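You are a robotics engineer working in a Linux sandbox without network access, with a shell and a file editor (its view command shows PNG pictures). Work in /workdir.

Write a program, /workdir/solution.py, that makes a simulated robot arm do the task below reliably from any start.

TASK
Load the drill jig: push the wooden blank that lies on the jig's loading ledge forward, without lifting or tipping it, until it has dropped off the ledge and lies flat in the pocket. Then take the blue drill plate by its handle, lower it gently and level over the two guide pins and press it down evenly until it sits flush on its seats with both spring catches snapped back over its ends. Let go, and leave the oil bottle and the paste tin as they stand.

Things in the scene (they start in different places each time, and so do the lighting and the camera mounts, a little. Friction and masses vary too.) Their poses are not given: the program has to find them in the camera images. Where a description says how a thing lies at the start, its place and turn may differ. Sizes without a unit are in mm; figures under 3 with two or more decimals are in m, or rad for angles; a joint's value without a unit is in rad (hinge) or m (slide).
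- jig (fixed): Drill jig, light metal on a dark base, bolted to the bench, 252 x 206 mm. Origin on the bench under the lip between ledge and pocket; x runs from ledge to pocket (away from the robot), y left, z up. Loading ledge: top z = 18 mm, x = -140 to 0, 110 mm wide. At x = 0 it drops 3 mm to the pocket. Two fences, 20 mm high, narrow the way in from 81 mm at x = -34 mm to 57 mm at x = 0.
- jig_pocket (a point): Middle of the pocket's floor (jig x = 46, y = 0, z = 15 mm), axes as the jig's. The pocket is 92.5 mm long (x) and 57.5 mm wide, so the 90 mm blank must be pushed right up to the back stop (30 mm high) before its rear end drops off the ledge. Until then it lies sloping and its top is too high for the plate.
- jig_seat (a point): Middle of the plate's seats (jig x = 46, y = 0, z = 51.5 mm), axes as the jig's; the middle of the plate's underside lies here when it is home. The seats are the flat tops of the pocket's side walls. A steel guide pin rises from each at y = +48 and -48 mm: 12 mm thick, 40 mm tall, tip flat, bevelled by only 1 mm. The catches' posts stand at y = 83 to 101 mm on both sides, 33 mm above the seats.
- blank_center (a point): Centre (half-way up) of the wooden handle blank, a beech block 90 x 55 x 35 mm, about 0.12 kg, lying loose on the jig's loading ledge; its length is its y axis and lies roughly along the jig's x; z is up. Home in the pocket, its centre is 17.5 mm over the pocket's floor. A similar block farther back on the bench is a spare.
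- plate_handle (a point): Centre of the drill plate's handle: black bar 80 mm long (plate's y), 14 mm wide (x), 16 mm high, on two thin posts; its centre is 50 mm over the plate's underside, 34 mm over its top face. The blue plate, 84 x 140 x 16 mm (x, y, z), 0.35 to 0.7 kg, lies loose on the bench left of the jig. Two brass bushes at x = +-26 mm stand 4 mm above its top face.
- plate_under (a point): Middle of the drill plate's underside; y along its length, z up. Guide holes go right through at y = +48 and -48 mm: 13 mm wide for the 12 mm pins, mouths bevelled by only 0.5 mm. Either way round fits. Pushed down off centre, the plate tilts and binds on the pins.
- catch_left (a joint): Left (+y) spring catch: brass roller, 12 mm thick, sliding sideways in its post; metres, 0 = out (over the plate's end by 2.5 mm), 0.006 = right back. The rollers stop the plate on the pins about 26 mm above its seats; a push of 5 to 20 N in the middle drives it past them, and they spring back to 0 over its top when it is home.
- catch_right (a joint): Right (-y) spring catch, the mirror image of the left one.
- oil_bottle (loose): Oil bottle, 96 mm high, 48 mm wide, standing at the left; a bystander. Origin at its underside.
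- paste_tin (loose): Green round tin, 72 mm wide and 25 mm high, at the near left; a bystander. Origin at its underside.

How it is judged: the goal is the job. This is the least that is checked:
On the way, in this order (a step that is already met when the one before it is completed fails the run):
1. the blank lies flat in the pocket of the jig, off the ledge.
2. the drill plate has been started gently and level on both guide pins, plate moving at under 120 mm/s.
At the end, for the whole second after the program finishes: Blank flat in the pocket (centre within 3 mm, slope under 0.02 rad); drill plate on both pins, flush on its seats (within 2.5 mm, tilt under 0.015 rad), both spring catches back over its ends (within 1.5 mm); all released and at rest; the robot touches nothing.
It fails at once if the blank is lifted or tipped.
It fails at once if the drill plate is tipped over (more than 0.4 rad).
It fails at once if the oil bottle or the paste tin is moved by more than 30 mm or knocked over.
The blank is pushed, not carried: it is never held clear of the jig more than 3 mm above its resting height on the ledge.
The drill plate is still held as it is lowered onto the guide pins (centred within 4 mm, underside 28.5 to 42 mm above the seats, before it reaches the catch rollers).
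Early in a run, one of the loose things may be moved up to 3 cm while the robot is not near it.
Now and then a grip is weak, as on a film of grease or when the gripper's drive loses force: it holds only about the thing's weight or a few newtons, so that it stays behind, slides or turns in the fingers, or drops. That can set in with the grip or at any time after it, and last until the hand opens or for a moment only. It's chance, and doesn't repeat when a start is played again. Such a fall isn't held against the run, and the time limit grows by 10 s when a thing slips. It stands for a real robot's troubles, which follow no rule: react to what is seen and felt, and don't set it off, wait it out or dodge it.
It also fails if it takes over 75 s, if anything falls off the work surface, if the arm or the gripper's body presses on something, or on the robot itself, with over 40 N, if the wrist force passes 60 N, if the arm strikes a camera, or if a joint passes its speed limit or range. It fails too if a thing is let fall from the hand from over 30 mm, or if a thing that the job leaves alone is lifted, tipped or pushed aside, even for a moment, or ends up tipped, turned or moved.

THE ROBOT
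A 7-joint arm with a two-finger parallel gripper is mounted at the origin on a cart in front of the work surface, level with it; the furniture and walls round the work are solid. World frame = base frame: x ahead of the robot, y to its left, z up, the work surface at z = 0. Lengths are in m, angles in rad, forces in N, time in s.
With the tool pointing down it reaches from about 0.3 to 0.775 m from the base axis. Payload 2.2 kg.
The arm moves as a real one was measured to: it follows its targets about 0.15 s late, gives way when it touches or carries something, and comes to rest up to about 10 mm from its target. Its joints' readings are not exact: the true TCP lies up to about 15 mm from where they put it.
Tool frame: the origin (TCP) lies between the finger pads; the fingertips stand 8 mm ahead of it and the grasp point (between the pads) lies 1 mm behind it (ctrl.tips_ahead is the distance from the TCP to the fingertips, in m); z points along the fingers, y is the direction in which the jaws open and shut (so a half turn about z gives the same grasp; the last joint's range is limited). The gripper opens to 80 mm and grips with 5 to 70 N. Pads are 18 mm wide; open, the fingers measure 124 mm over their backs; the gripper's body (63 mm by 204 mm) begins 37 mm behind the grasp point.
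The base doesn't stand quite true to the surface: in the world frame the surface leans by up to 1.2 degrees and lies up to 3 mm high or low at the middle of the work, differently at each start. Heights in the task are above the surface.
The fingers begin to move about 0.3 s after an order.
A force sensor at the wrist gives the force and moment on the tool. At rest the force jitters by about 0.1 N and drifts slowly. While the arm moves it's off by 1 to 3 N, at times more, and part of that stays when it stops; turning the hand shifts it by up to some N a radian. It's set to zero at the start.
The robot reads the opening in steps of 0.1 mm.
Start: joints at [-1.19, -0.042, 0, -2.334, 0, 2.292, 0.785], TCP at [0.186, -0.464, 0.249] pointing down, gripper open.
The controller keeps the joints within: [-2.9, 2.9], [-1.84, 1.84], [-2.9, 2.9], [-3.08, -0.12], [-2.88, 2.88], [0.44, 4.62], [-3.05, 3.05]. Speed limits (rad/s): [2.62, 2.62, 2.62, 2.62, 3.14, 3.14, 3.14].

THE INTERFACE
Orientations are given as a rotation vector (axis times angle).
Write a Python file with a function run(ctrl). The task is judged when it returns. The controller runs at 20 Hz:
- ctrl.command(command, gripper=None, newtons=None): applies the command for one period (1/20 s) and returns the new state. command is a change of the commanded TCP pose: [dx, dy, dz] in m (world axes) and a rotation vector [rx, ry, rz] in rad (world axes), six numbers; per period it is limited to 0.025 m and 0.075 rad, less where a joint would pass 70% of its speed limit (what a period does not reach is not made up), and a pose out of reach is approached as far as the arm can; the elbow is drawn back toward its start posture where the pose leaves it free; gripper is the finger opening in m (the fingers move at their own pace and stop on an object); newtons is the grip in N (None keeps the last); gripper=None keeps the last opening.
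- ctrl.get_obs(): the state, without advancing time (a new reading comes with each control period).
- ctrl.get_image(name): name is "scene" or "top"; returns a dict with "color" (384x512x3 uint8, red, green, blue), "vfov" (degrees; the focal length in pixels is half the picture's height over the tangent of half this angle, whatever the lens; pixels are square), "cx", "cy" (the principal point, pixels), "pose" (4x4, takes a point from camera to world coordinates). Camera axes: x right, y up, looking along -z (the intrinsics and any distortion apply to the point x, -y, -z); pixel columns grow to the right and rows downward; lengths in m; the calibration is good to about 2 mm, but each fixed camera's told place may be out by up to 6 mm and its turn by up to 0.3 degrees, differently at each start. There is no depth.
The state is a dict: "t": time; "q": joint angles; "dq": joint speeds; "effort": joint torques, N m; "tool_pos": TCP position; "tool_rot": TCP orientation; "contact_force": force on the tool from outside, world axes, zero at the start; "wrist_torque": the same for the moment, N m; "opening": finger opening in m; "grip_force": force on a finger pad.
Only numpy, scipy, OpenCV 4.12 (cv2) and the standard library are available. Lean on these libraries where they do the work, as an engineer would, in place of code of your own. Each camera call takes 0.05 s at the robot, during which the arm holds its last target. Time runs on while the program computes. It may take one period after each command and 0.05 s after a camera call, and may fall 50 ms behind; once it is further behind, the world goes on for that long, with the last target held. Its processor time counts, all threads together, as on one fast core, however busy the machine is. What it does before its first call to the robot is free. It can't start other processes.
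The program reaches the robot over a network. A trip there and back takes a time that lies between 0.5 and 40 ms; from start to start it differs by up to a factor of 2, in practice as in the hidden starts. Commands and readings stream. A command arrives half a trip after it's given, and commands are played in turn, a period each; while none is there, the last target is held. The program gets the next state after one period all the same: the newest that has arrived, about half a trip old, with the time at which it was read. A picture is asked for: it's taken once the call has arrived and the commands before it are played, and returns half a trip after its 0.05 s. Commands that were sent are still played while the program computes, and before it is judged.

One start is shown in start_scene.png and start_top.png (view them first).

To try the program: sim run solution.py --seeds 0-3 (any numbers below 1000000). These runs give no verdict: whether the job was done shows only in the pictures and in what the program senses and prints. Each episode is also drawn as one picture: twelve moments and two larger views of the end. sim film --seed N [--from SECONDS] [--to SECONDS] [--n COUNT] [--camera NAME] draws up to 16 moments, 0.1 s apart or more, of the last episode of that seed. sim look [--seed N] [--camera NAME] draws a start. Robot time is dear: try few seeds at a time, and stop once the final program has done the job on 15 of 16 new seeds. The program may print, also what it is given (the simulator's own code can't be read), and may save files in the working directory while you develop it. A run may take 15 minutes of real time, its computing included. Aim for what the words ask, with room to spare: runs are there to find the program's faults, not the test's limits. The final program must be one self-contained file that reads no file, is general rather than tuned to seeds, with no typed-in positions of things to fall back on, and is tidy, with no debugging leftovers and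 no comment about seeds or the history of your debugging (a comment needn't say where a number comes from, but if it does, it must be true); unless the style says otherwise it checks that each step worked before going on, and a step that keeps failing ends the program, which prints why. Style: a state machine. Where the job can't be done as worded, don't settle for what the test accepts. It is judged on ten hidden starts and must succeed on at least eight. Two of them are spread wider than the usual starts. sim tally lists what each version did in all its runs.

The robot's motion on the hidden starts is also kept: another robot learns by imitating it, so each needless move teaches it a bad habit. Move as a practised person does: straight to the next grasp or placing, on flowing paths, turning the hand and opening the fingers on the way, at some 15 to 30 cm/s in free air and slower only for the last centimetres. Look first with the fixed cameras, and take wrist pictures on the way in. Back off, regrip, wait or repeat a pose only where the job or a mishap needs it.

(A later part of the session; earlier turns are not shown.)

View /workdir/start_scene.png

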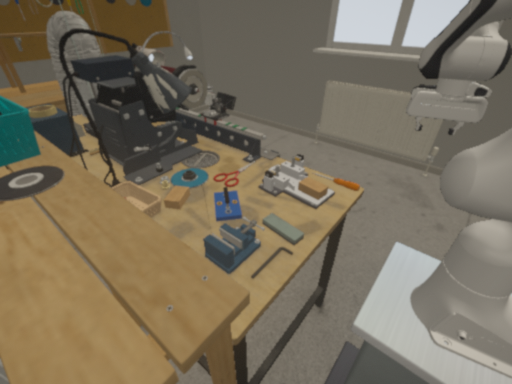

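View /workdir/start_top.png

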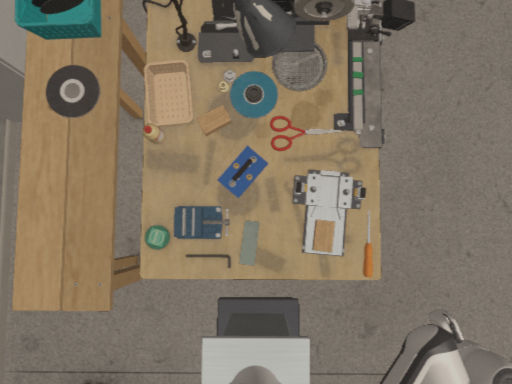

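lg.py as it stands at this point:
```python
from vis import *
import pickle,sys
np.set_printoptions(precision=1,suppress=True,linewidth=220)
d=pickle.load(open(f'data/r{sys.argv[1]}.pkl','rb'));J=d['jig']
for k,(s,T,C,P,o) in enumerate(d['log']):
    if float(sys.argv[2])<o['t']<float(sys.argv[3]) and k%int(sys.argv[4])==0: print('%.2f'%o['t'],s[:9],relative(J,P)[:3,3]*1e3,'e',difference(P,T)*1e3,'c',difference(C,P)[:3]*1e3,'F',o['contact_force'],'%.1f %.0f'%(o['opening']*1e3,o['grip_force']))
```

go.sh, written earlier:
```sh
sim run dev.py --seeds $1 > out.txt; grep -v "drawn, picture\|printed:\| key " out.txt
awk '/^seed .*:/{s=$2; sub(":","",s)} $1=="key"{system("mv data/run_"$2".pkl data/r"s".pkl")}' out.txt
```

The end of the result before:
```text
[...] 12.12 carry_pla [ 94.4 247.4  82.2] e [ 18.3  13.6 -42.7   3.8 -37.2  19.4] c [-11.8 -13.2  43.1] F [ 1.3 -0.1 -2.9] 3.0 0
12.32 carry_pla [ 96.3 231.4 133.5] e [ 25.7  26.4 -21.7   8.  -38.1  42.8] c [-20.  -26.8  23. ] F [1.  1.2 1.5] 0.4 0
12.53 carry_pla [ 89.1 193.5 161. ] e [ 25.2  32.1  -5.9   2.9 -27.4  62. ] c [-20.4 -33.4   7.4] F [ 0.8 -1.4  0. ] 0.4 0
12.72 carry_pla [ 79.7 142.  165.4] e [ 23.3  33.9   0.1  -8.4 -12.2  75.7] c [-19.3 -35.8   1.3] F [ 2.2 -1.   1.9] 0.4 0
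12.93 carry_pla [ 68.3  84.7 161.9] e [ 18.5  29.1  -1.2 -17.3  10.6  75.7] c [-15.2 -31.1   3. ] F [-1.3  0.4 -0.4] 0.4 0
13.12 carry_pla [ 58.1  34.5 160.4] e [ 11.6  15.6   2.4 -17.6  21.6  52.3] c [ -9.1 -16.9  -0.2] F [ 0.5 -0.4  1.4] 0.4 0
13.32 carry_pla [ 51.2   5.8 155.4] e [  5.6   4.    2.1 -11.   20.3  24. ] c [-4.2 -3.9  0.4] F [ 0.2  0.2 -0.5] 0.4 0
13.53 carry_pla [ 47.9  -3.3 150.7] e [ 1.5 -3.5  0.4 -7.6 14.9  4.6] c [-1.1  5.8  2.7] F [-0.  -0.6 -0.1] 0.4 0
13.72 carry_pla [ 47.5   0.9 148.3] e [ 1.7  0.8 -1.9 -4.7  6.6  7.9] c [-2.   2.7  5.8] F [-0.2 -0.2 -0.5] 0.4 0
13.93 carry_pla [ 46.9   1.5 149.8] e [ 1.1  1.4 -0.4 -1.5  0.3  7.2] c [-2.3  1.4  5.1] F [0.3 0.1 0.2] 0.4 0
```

```bash
cd /workdir; cp data/r2.pkl old/b2.pkl; bash go.sh 0-3; python3 lg.py 2 11.3 30 3
```

```text
seed 0: ran (23.11 s, 0.82 s of it while the program computed)
  peaks (forces smoothed over 0.04 s; joint_speed as a share of its limit): {'wrist_N': 31.13, 'joint_speed': 0.45}
    jig 0.6205032467842102
    find blank 0.9050333499908447
    0.8430229
    0.85277015
    hand [ 1.2 -2.3  0.6  5.2  2.3 -0.5] 0.5805404
    find blank 0.8848714232444763
    blank [-84.4   5.4  18.2   0.1   0.6  59.6] 0.8116296
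    push end [-6.1 -0.8 37.6] [-10.8   1.8   2.8]
    blank [47.8  2.8 14.5 -0.2  0.   2. ] 0.79047745
    find plate 0.7474290728569031 [ 45.3 362.3  -1.2  -1.   -5.3 321.8] 0.8466529
    hand [ 5.9 -4.4 -5.2 -0.8  0.8  0.2] 0.6502705
    blank [47.4  2.  17.7  0.7 -7.   7.9] 0.92734545
    held [ 2.   2.8 13.5  0.5  0.3 -8.9] 0.88183516
    held [ 0.9  0.4  4.   5.5 -0.4 11.1] 0.87562466
    start 81.69040039824806 [1.8 0.1 0.7]
    press 52.85276617639081 [-7.3  5.9 28.3] [0.4 0.5 1.4]
    final [  0.6  -0.8  -0.1 -10.4  14.9 -13.5] 0.7960742
seed 1: ran (30.49 s, 0.81 s of it while the program computed)
  peaks (forces smoothed over 0.04 s; joint_speed as a share of its limit): {'wrist_N': 13.29, 'joint_speed': 0.28}
    jig 0.6630219221115112
    find blank 0.8191121816635132
    0.8686103
    0.863681
    hand [ 0.8  1.3 -1.7  2.4  3.3  1. ] 0.669612
    find blank 0.8255307674407959
    blank [-87.7  -1.4  18.3   0.7   0.1 -18.7] 0.92072326
    push end [-7.9 -0.6 37.7] [-10.4  -0.9   5.5]
    blank [48.3  0.1 15.7  0.  -0.  -4.5] 0.9026092
    find plate 0.8439925909042358 [ 115.6  210.2    0.8   -2.6   -0.5 2893.5] 0.85714626
    hand [ 2.7 -0.3 -3.8  0.3  5.   0.2] 0.69605094
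    blank [ 48.    0.5  17.1  -1.4 -10.2  -4.6] 0.91778946
    held [ 2.6  1.7  7.6 10.5  6.6 -2.5] 0.8097765
    held [ -0.3   1.3   5.7   2.4 -14.1  -9.5] 0.8467807
    start 92.16441764493972 [-1.2  0.1  6.3]
    17.5 s: missed pins; trying again
    held [ 1.1 -0.1  2.4  2.2 -2.6  7.7] 0.80174696
    held [  1.9  -1.6   5.8  -9.9 -13.1   1.7] 0.82223153
    start 93.19740385155373 [-0.9  0.2  6. ]
    21.6 s: missed pins; trying again
    held [-1.  -1.1  4.8 -1.3  1.9  5.6] 0.8247474
    held [-1.5  0.2  6.3 -0.6  7.  -5.6] 0.85387826
    start 92.95677553267902 [-0.9 -0.1  6.1]
    25.2 s: missed pins; trying again
    held [ 0.5  0.1  4.2 -1.5  6.2 -7.6] 0.83012784
    held [-0.1 -0.1  4.1 -3.   0.2  3.7] 0.8299253
    start 92.16640106397891 [ 0.6 -0.4  5.2]
    Stopped in start_on_pins: missed pins
seed 2: ran (30.05 s, 0.9 s of it while the program computed)
  peaks (forces smoothed over 0.04 s; joint_speed as a share of its limit): {'wrist_N': 32.84, 'joint_speed': 0.48}
    jig 0.6649894714355469
    find blank 0.8878215551376343
    0.85477537
    0.81519777
    hand [ 2.2 -1.8 -1.7  5.4  2.2  0.3] 0.5427742
    find blank 0.902401328086853
    blank [ -85.7    2.5   18.1   -0.1   -0.2 -106.4] 0.8941344
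    push end [-8.  -0.3 37.5] [-10.6   1.2   7.1]
    blank [47.9  0.3 15.  -0.   0.   2. ] 0.82471824
    find plate 0.803726077079773 [ 80.7 250.4  -1.8  -2.7  -8.2 408.6] 0.854442
    hand [ 6.4 -2.  -4.5 -0.2  1.4  1.1] 0.58189523
    blank [47.8  0.9 15.8 -0.4  2.  -4.5] 0.87634796
    held [  1.3   3.4  13.1  -0.1  -0.6 -10.3] 0.7283926
    held [ 0.3 -0.8  4.2 -8.2 -2.6 10.7] 0.7902824
    start 92.47449067654586 [-0.1  0.1  6.2]
    17.7 s: missed pins; trying again
    held [ 2.8 -0.1  2.8  0.1 -2.1  8.3] 0.78860676
    held [ 1.4 -0.5  3.9  1.2 -3.   3. ] 0.77545303
    start 92.31408538488128 [0.8 0.  5. ]
    21.6 s: missed pins; trying again
    held [-1.4  0.8  5.8  2.2  8.  -0.6] 0.7763114
    held [-1.6 -0.2  5.4 -3.   5.1  0.7] 0.7757291
    start 81.93366228381751 [ 1.5  0.4 -0.1]
    press 51.47126095185449 [-6.5  2.1 29.5] [ 0.9  0.5 -0. ]
    final [  2.3  -0.8  -0.4  -3.6 -11.6   8. ] 0.7337888
seed 3: ran (29.79 s, 0.82 s of it while the program computed)
  peaks (forces smoothed over 0.04 s; joint_speed as a share of its limit): {'wrist_N': 33.26, 'joint_speed': 0.3}
    jig 0.6862085461616516
    find blank 0.7617479562759399
    0.8352851
    0.83299863
    hand [ 1.6 -1.2 -0.1  4.7  2.2  1.5] 0.5435873
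    find blank 0.7716134190559387
    blank [-89.8  -1.2  18.3   0.9   0.3 -83.7] 0.88669014
    push end [-8.7 -0.5 37.7] [-10.3   0.7   6.4]
    blank [48.5 -0.  15.   0.   0.   3.5] 0.8652198
    find plate 0.8111267685890198 [147.4 295.8  -0.9  -2.   -0.4 -13.2] 0.80563986
    hand [ 4.9 -1.5 -4.5 -1.   4.3  0.8] 0.65768325
    blank [47.8  0.4 15.9 -0.2  3.4 -3.6] 0.91319156
    held [4.4 0.2 9.5 0.5 3.4 0.5] 0.6923858
    held [-0.5  1.6  6.2  2.2 -9.2 -2. ] 0.77103317
    start 91.46916441289902 [-1.3  0.4  6.3]
    17.8 s: missed pins; trying again
    held [ 3.5  0.6  3.1  4.6 -9.9 -1.2] 0.8199027
    held [0.1 0.4 4.  2.6 5.9 5. ] 0.82505006
    start 92.23015161395675 [-1.8  0.4  6.3]
    21.4 s: missed pins; trying again
    held [-2.2  1.1  6.2 -3.9  4.1 -2.3] 0.8011882
    held [-3.   0.7  4.5  1.1  5.6 -5.4] 0.8294651
    start 80.52609664032268 [-1.2  0.7  0.3]
    press 52.414026335447595 [-10.5   5.8  29.6] [0.1 1.  0.9]
    final [  2.2  -3.   -1.1 -12.2 -14.6  -6.4] 0.7370182
4 run
11.41 grasp_pla [ 79.9 250.3  47.1] e [-0.5 -0.1  0.9 -0.5 -0.1  0.8] c [ 8.2  1.2 -3.3] F [ 0.  -0.2  0.3] 20.2 0
11.56 carry_pla [ 80.1 250.3  46.9] e [-0.3 -0.1  0.  -0.7 -0.6  0.5] c [ 8.1  1.3 -2.6] F [-1.1 -0.4  1.5] 13.5 70
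11.71 carry_pla [ 80.2 250.3  46.9] e [-0.2 -0.1 -6.1 -0.7 -0.7  0.3] c [8.1 1.3 3.4] F [-1.  -0.4 -0.2] 13.5 70
11.86 carry_pla [ 80.7 250.5  47.4] e [  1.    2.2 -20.7  -0.6  -2.    3.8] c [ 6.9 -1.  19.1] F [-0.3 -0.4 -5.3] 13.5 70
12.01 carry_pla [ 86.3 250.5  54.3] e [  8.    7.1 -39.4   0.5 -16.   10. ] c [-0.5 -6.2 39.1] F [-0.4  0.1 -6. ] 13.5 70
12.16 carry_pla [ 93.6 247.2  78.2] e [ 17.5  13.6 -46.7   3.4 -34.7  19.7] c [-10.8 -13.2  47.1] F [ 0.6  1.5 -7. ] 13.5 70
12.31 carry_pla [ 96.4 237.5 115.1] e [ 24.4  23.9 -34.2   6.5 -35.7  37.4] c [-18.4 -24.2  35.3] F [ 1.6  1.1 -3.7] 13.5 70
12.46 carry_pla [ 92.7 215.2 144.8] e [ 25.3  30.3 -18.7   6.4 -28.6  53.5] c [-20.  -31.3  20.4] F [ 1.  -0.3 -3. ] 13.5 70
12.61 carry_pla [ 86.6 181.8 158.9] e [ 24.7  33.6  -7.8   0.1 -20.2  67.1] c [-20.  -35.2  10.2] F [ 0.2 -1.  -3.9] 13.5 70
12.76 carry_pla [ 79.  141.9 160.9] e [22.7 34.  -4.4 -8.4 -7.3 75.7] c [-18.5 -36.    7.3] F [ 1.5 -0.1 -3.1] 13.5 70
12.91 carry_pla [ 70.2  98.7 158.1] e [ 19.1  31.2  -5.7 -15.4  10.7  77.3] c [-15.4 -33.2   9.1] F [-1.1  0.9 -5.7] 13.5 70
13.06 carry_pla [ 62.1  57.4 157. ] e [ 14.4  22.8  -3.6 -19.   23.3  66.6] c [-11.2 -24.6   7.5] F [ 0.3 -1.  -4.2] 13.5 70
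13.21 carry_pla [ 55.2  24.7 155.7] e [  9.1  12.   -1.1 -16.1  26.2  44.2] c [ -6.7 -13.1   5.7] F [ 0.1 -2.1 -5.6] 13.5 70
13.36 carry_pla [ 50.4   5.3 151.9] e [  4.7   3.7  -1.3 -11.   24.5  23.5] c [-3.  -3.6  7. ] F [ 0.1 -0.8 -5.9] 13.5 70
13.51 carry_pla [ 47.8  -2.9 148.7] e [ 1.5 -3.1 -1.8 -7.9 20.9  6.8] c [-0.4  4.8  9. ] F [-0.  -0.6 -4.9] 13.5 70
13.66 carry_pla [ 47.4  -1.8 147.1] e [ 1.2 -1.9 -3.2 -6.1 14.7  5.1] c [-0.4  5.1 11.8] F [ 0.2 -0.5 -4.9] 13.5 70
13.81 carry_pla [ 47.4   1.9 147.9] e [ 1.7  1.8 -2.3 -3.3  7.3  9. ] c [-1.5  1.6 12.2] F [ 0.1  0.1 -4.9] 13.5 70
13.96 carry_pla [ 46.8   1.9 150. ] e [ 1.   1.8 -0.2 -0.8  1.8  7.6] c [-1.4  0.8 10.7] F [ 0.1  0.3 -4.6] 13.5 70
14.22 align_pla [ 45.4  -0.1 151. ] e [-0.6  0.   0.8  3.7 -1.9  2.6] c [0.  2.1 9.6] F [-0.1 -0.3 -5. ] 13.5 70
14.38 align_pla [ 45.3   0.4 150.7] e [-0.4  0.8  1.5  4.5 -2.5  1.3] c [0.  1.3 8.7] F [ 0.3 -0.3 -5.1] 13.5 70
14.53 align_pla [ 45.    0.6 150.1] e [-0.1  1.9  3.1  5.2 -2.5 -2.3] c [-0.1 -0.1  6.7] F [-0.2 -0.  -5.1] 13.5 70
14.68 align_pla [ 43.9  -0.2 148.6] e [-0.7  2.1  3.8  6.1 -2.1 -7.9] c [ 0.7 -0.8  5.4] F [ 0.2  0.3 -4.8] 13.5 70
14.82 align_pla [ 42.6  -1.3 146.8] e [ -1.5   2.    4.1   7.   -2.1 -13.8] c [ 2.1 -1.2  4.3] F [-0.2 -0.1 -5.1] 13.5 70
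14.97 align_pla [ 41.6  -1.9 145.2] e [ -2.3   1.8   3.4   8.4  -2.8 -16.8] c [ 3.8 -1.6  4.1] F [-0.4 -0.4 -4.9] 13.5 70
15.12 align_pla [ 41.3  -1.9 144.6] e [ -2.6   1.9   2.8   9.9  -4.  -17.4] c [ 5.  -2.2  3.8] F [-0.2  0.1 -4.8] 13.5 70
15.28 align_pla [ 41.5  -1.7 144.6] e [ -2.4   2.1   2.8  10.1  -4.8 -15.2] c [ 5.8 -3.2  2.8] F [-0.3  0.  -4.8] 13.5 70
15.43 align_pla [ 41.5  -2.1 143.9] e [ -2.4   1.7   2.1   7.   -4.2 -10.2] c [ 6.7 -3.6  2.5] F [ 0.1  0.1 -4.6] 13.5 70
15.57 align_pla [ 41.4  -2.6 142.7] e [-2.5  1.2  0.8  3.4 -3.2 -5.2] c [ 7.7 -3.6  3.1] F [-0.3  0.1 -4.5] 13.5 70
15.72 align_pla [ 41.5  -3.  141.7] e [-2.6  0.8 -0.1  0.7 -2.5 -1.5] c [ 8.7 -3.6  3.9] F [-0.  -0.1 -4.8] 13.5 70
15.88 align_pla [ 42.2  -3.2 141.8] e [-1.9  0.5 -0.1 -0.8 -3.   1.2] c [ 8.9 -3.6  3.9] F [-0.3  0.1 -4.7] 13.5 70
16.14 align_pla [ 44.1  -3.6 141.9] e [-0.  -0.1  0.  -1.7 -5.1  3.2] c [ 7.6 -3.1  3.8] F [-0.3  0.  -4.7] 13.5 70
16.29 start_on_ [ 44.4  -3.6 141.6] e [ 0.3 -0.2  0.2 -2.8 -4.6  4.9] c [ 7.2 -2.9  3.7] F [ 0.  -0.1 -4.8] 13.5 70
16.44 start_on_ [ 44.5  -3.6 141.3] e [ 0.5 -0.3  1.  -3.7 -3.6  6.8] c [ 6.9 -2.8  2.8] F [-0.  -0.  -4.9] 13.5 70
16.59 start_on_ [ 44.2  -3.6 140.2] e [ 0.2 -0.4  1.9 -3.9 -1.3  8.3] c [ 7.1 -2.6  1.9] F [ 0.2 -0.3 -4.6] 13.5 70
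16.74 start_on_ [ 44.1  -3.6 139.2] e [ 0.1 -0.5  3.6 -3.9  0.6  9.7] c [ 7.2 -2.3  0.2] F [-0.3 -0.3 -2.5] 13.5 70
16.89 start_on_ [ 44.1  -3.6 139. ] e [ 0.  -0.5  6.4 -2.8  0.6  9.6] c [ 7.2 -2.2 -2.6] F [-0.4 -0.2 -0.6] 13.5 70
17.04 start_on_ [ 44.1  -3.4 138.7] e [ 0.1 -0.4  9.  -1.7  0.7  9.5] c [ 7.2 -2.1 -5.1] F [-0.4  0.1  1.5] 13.5 70
17.19 start_on_ [ 44.8  -3.5 139.2] e [ 0.7 -0.2 -0.4  0.2 -1.9 -0.3] c [ 6.5 -2.3  4.2] F [-1.6 -0.5 -1.8] 13.5 70
17.34 start_on_ [ 45.4  -3.6 139.7] e [ 1.3 -0.4 -1.2  1.  -3.5 -0.7] c [ 5.5 -2.   4.9] F [-0.1 -0.  -4.3] 13.5 70
17.49 start_on_ [ 45.5  -3.4 139.8] e [ 1.4 -0.2 -2.5  1.7 -3.8 -0.4] c [ 4.9 -2.1  6.3] F [-0.1 -0.3 -4.6] 13.5 70
17.64 start_on_ [ 45.8  -3.2 140. ] e [ 1.7 -0.  -3.6  1.6 -4.4  0.5] c [ 4.  -2.2  8.1] F [-0.2 -0.3 -4.9] 13.5 70
17.91 align_pla [ 46.7  -3.4 140.9] e [ 2.6 -0.3 -2.6  0.1 -5.9  2.7] c [ 2.4 -1.9  8.1] F [-0.2 -0.2 -4.7] 13.5 70
18.06 align_pla [ 46.7  -3.5 140.9] e [ 2.6 -0.5 -2.2 -0.3 -4.8  4.7] c [ 1.4 -1.6  8.7] F [-0.2 -0.1 -5. ] 13.5 70
18.21 align_pla [ 46.7  -3.6 140.9] e [ 2.7 -0.6 -1.7 -0.3 -3.8  6.4] c [ 0.4 -1.3  9.1] F [-0.  -0.2 -4.9] 13.5 70
18.36 align_pla [ 46.7  -3.7 140.9] e [ 2.7 -0.7 -1.2 -0.2 -2.8  7.9] c [-0.6 -0.9  9.3] F [-0.1 -0.2 -4.8] 13.5 70
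18.51 align_pla [ 46.7  -3.7 140.9] e [ 2.7 -0.8 -1.1 -0.  -2.5  8.3] c [-1.6 -0.5  9.7] F [-0.   0.  -5.2] 13.5 70
18.66 align_pla [ 46.7  -3.7 140.9] e [ 2.7 -0.8 -1.1  0.3 -2.6  8. ] c [-2.7 -0.2 10.2] F [-0.1 -0.  -4.8] 13.5 70
18.81 align_pla [ 46.7  -3.6 140.9] e [ 2.7 -0.7 -1.1  0.5 -2.5  6.2] c [-3.7 -0.1 10.6] F [-0.  -0.1 -4.8] 13.5 70
18.96 align_pla [ 46.7  -3.5 140.9] e [ 2.7 -0.6 -1.1  0.3 -2.4  3.7] c [-4.7  0.1 11. ] F [ 0.1  0.2 -4.9] 13.5 70
19.11 align_pla [ 46.4  -3.5 140.8] e [ 2.5 -0.5 -1.1  0.  -1.9  1.6] c [-5.5  0.2 11.5] F [ 0.3 -0.  -4.8] 13.5 70
19.26 align_pla [ 45.7  -3.5 141.1] e [ 1.7 -0.4 -0.9 -0.1 -1.2  0.1] c [-5.6  0.3 11.7] F [-0.2 -0.3 -4.9] 13.5 70
19.41 align_pla [ 44.8  -3.4 141.6] e [ 0.9 -0.2 -0.3 -0.1 -0.9 -0.6] c [-5.3  0.2 11.3] F [-0.1 -0.  -5.3] 13.5 70
19.68 start_on_ [ 43.9  -3.2 142.2] e [ 0.  -0.   0.4  0.1 -0.8 -0.3] c [-4.6  0.1 10.7] F [-0.1 -0.2 -5. ] 13.5 70
19.82 start_on_ [ 43.6  -3.2 142. ] e [ 0.1 -0.1  1.   0.3 -0.9  0.5] c [-4.6  0.2 10.1] F [-0.  -0.1 -4.8] 13.5 70
19.98 start_on_ [ 43.1  -3.  141.5] e [-0.2 -0.1  2.   0.6 -0.2  1. ] c [-4.3  0.1  9. ] F [ 0.  -0.3 -4.9] 13.5 70
20.12 start_on_ [ 42.1  -2.7 140.5] e [-0.8  0.1  3.5  1.   1.5  1.2] c [-3.4 -0.1  7.6] F [ 0.  -0.2 -5. ] 13.5 70
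20.27 start_on_ [ 41.1  -2.5 139.5] e [-1.7  0.3  5.4  0.9  3.8  1.1] c [-2.  -0.5  5.6] F [ 0.2 -0.2 -3.5] 13.5 70
20.43 start_on_ [ 40.9  -2.4 139.4] e [-1.9  0.4  8.3  0.3  4.3  1. ] c [-1.1 -0.7  2.8] F [ 0.3 -0.  -2.3] 13.5 70
20.57 start_on_ [ 40.7  -2.4 139.2] e [-2.1  0.4 10.5  0.1  4.8  1.4] c [-0.2 -0.9  0.6] F [ 0.6 -0.  -1.4] 13.5 70
20.73 start_on_ [ 40.6  -2.3 139.1] e [-2.2  0.5 12.   0.1  5.2  1.5] c [ 0.7 -1.1 -0.9] F [ 0.8  0.1 -0.7] 13.5 70
20.88 start_on_ [ 40.6  -2.3 139. ] e [-2.3  0.5 12.7  0.3  5.2  1.5] c [ 1.6 -1.3 -1.7] F [ 0.8 -0.  -0.3] 13.5 70
21.02 start_on_ [ 40.6  -2.3 139.1] e [ 0.   0.  -0.4  0.2 -0.1 -0.1] c [-0.4 -0.9 11.4] F [ 0.8  0.  -0.2] 13.5 70
21.18 start_on_ [ 41.1  -2.6 140.3] e [ 0.5 -0.3 -0.4 -0.4 -2.2 -1. ] c [-1.  -0.5 11.4] F [-0.1 -0.1 -4.8] 13.5 70
21.32 start_on_ [ 41.3  -2.4 140.9] e [ 0.7 -0.2 -1.3 -0.2 -3.1 -1.1] c [-1.4 -0.6 12.1] F [-0.1  0.  -4.8] 13.5 70
21.48 start_on_ [ 41.6  -2.2 141.8] e [ 1.  -0.1 -1.6 -0.3 -4.7 -1. ] c [-2.  -0.6 12.6] F [-0.1 -0.1 -5. ] 13.5 70
21.73 align_pla [ 42.3  -2.2 144.2] e [ 1.7 -0.2  0.2 -1.  -8.4 -1. ] c [-3.1 -0.5 10.9] F [-0.  -0.2 -4.5] 13.5 70
21.88 align_pla [ 42.3  -2.3 144.4] e [ 1.1 -0.   0.7 -0.2 -4.8 -0.7] c [-3.1 -0.6 10.3] F [ 0.  -0.5 -4.5] 13.5 70
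22.03 align_pla [ 42.3  -2.4 144.4] e [ 0.4  0.1  1.2  0.6 -0.3 -0.3] c [-2.9 -0.6  9.6] F [ 0.1 -0.2 -4.9] 13.5 70
22.18 align_pla [ 42.3  -2.6 144.4] e [-0.4  0.2  1.6  1.3  4.2 -0. ] c [-2.4 -0.7  8.8] F [-0.1 -0.1 -4.7] 13.5 70
22.33 align_pla [ 42.2  -2.8 144.3] e [-1.1  0.2  1.9  2.1  7.9  0.1] c [-1.7 -0.7  8. ] F [ 0.1 -0.2 -4.7] 13.5 70
22.48 align_pla [ 41.9  -2.9 144. ] e [-1.4  0.2  1.6  2.1  8.7  0.2] c [-1.  -0.7  7.7] F [ 0.1 -0.3 -5.1] 13.5 70
22.63 align_pla [ 41.5  -2.8 143.7] e [-1.8  0.3  1.3  2.3  9.4  0.3] c [-0.1 -0.9  7.5] F [-0.  -0.2 -4.8] 13.5 70
22.78 align_pla [ 41.4  -2.7 143.5] e [-1.9  0.4  1.1  2.4  9.7  0.4] c [ 0.7 -1.1  7.2] F [-0.3 -0.4 -4.7] 13.5 70
22.93 align_pla [ 41.4  -2.7 143.5] e [-1.9  0.4  1.1  2.4  9.8  0.3] c [ 1.4 -1.3  6.8] F [-0.  -0.4 -4.9] 13.5 70
23.08 align_pla [ 41.4  -2.8 143.5] e [-1.9  0.4  1.1  2.4  9.8  0.2] c [ 2.2 -1.4  6.4] F [-0.  -0.2 -5. ] 13.5 70
23.23 align_pla [ 41.3  -2.8 143.5] e [-1.9  0.4  1.1  2.4  9.9  0.2] c [ 2.9 -1.5  6. ] F [ 0.  -0.2 -4.8] 13.5 70
23.49 align_pla [ 41.8  -2.8 143.4] e [-1.5  0.3  1.   1.5  6.3  0.1] c [ 3.1 -1.6  5.7] F [-0.1 -0.4 -4.7] 13.5 70
23.64 start_on_ [ 42.   -2.8 143.3] e [-1.3  0.2  1.3  0.4  4.6  0.1] c [ 3.5 -1.6  5.3] F [-0.1 -0.3 -4.9] 13.5 70
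23.79 start_on_ [ 42.2  -2.8 143.2] e [-1.   0.1  2.4 -1.   2.4  0.2] c [ 3.7 -1.6  4.3] F [-0.1 -0.1 -4.4] 13.5 70
23.94 start_on_ [ 42.1  -2.8 142.8] e [-1.2  0.1  3.9 -2.1  1.   0.3] c [ 4.2 -1.6  2.8] F [-0.2 -0.7 -4.7] 13.5 70
24.09 start_on_ [ 41.6  -2.8 141.8] e [-1.7  0.1  5.6 -2.8  0.3  0.4] c [ 5.2 -1.7  1. ] F [-0.2  0.  -4.6] 13.5 70
24.24 start_on_ [ 41.4  -2.8 139.6] e [-1.8  0.1  6.3 -2.7  0.2  0.3] c [ 6.  -1.8  0.3] F [-0.1 -0.  -3.9] 13.5 70
24.39 start_on_ [ 42.1  -2.8 139. ] e [-1.2 -0.   8.7 -3.2 -2.6  0.1] c [ 5.9 -1.7 -2. ] F [-0.6  0.  -1.4] 13.5 70
24.54 start_on_ [ 42.4  -2.7 138.4] e [-0.9  0.  10.4 -3.4 -3.9  0.3] c [ 6.  -1.7 -3.7] F [ 0.6 -0.8 -2.8] 13.5 70
24.69 start_on_ [ 42.6  -2.3 133.4] e [-0.6  0.4  6.7 -3.  -4.3  0.4] c [ 6.  -2.2 -0.1] F [ 1.2 -0.8 -5.2] 13.5 70
24.84 start_on_ [ 42.7  -2.4 128.8] e [-0.4  0.4  2.8 -2.9 -4.4 -0. ] c [ 6.1 -2.4  3.9] F [ 1.2  0.4 -4.9] 13.5 70
24.99 press_hom [ 42.9  -2.4 128.5] e [-0.4  0.3  6.5 -2.6 -4.4 -0.2] c [ 6.1 -2.4  0.2] F [ 0.6  0.4 -4.7] 13.5 70
25.14 press_hom [ 42.7  -2.4 126.8] e [-0.6  0.3 10.8 -2.  -3.3 -0.2] c [ 6.5 -2.5 -4.2] F [ 2.2  0.7 -4.2] 13.5 70
25.29 press_hom [ 43.2  -1.5 124.3] e [ 0.   1.  14.3 -1.2 -3.1  0.5] c [ 6.  -3.5 -7.6] F [0.4 1.1 1. ] 13.5 70
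25.44 press_hom [ 43.1  -2.7 122.2] e [-0.2 -0.2 18.2 -1.1 -2.4 -1.3] c [  6.3  -2.6 -11.5] F [-0.1  0.3  4.1] 13.5 70
25.59 press_hom [ 42.8  -2.4 114.9] e [-0.5  0.1 16.9 -0.3 -1.1 -1.2] c [  6.6  -2.8 -10.2] F [ 1.8  0.9 -1.6] 13.5 70
25.74 press_hom [ 43.   -2.5 103.2] e [-0.2  0.1 11.2 -0.4  0.4 -1.3] c [ 6.5 -2.9 -4.5] F [ 2.3 -0.1 -4. ] 13.5 70
25.89 press_hom [44.6 -2.4 99.1] e [ 1.3 -0.1 13.  -0.8 -1.7 -1. ] c [ 4.9 -2.8 -6.4] F [-0.1  2.   1.4] 13.5 70
26.04 press_hom [44.4 -2.3 98.6] e [ 1.1 -0.  18.6 -0.5 -1.1 -0.9] c [  4.6  -2.8 -11.9] F [-0.4  1.3  6.4] 13.5 70
26.19 press_hom [44.4 -2.3 98.5] e [ 1.  -0.1 24.5 -0.5 -0.9 -0.8] c [  4.3  -2.8 -17.8] F [-2.9  1.6 12.6] 13.5 70
26.34 press_hom [44.3 -2.3 98.3] e [ 0.9 -0.2 30.3 -0.4 -0.6 -0.9] c [  4.1  -2.7 -23.6] F [-4.6  1.9 18. ] 13.5 70
26.49 press_hom [44.2 -2.3 98.2] e [ 0.7 -0.3 36.1 -0.4 -0.3 -0.9] c [  4.   -2.5 -29.5] F [-5.8  2.1 23.5] 13.5 70
26.64 press_hom [44.1 -2.3 98. ] e [ 0.6 -0.4 42.  -0.3 -0.  -0.9] c [  3.8  -2.4 -35.3] F [-6.3  2.4 28.8] 13.5 70
26.79 release [44.7 -2.3 98.5] e [ 0.5 -0.1  0.5 -0.5 -2.  -0. ] c [ 3.9 -2.6  6.2] F [-4.1  1.9  9.1] 13.7 40
26.94 release [45.  -2.3 98.8] e [ 0.8 -0.1  0.9 -0.6 -2.7  0.1] c [ 3.3 -2.6  5.6] F [-3.3  1.6 -0. ] 13.7 40
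27.09 release [45.8 -2.8 99.6] e [ 1.6 -0.7  1.6 -1.  -4.7 -0.6] c [ 2.2 -1.9  4.4] F [-0.3  0.1 -0.4] 19.2 0
27.24 release [ 47.2  -4.1 100.9] e [ 2.8 -2.2  2.  -1.8 -7.8 -2.4] c [0.1 0.1 3.2] F [-0.2 -0.3 -0.3] 33.6 0
27.39 release [ 47.2  -4.  101. ] e [ 2.9 -2.1 -6.1 -1.6 -7.9 -2.3] c [-1.   0.8 10.5] F [-0.4 -0.2 -0.3] 44.2 0
27.54 release [ 48.7  -3.5 104.6] e [  4.3  -1.8 -18.8  -2.5 -13.7  -1.5] c [-3.4  1.1 23.9] F [-0.3 -0.1 -1.1] 45.0 0
27.69 release [ 50.9  -2.8 119.9] e [  6.5  -1.7 -22.6  -3.3 -21.4  -0.3] c [-6.7  1.4 28.9] F [-0.1 -0.5 -0.8] 45.0 0
27.84 release [ 50.6  -1.8 143.6] e [  6.   -1.1 -15.3  -1.6 -20.5   1.2] c [-7.5  1.2 22.6] F [-1.8 -0.8 -0.2] 45.0 0
27.99 release [ 48.4  -0.8 163.9] e [  3.8  -0.2  -3.1   1.  -15.4   2.7] c [-6.6  0.5 10.2] F [ 0.5 -0.1  0.8] 45.0 0
28.14 release [ 46.   -0.1 172.5] e [ 1.5  0.7  4.6  3.5 -8.   3.6] c [-5.3 -0.4  0.8] F [-0.3 -0.7  0.8] 45.0 0
28.29 release [ 44.1   0.1 171.7] e [-0.4  1.1  3.7  5.4 -0.9  3.8] c [-3.8 -1.2 -0.1] F [-0.3 -0.5  0.2] 45.0 0
28.44 release [ 42.9   0.2 170.5] e [-1.5  1.4  2.6  6.1  2.1  2.7] c [-2.3 -1.9 -0.2] F [ 0.1 -0.1 -0.1] 45.0 0
28.70 release [ 42.3  -0.  169.9] e [-2.2  1.2  2.   4.8  3.9  0.8] c [-1.  -2.3 -0.4] F [ 0.1 -0.5  0.2] 45.0 0
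```

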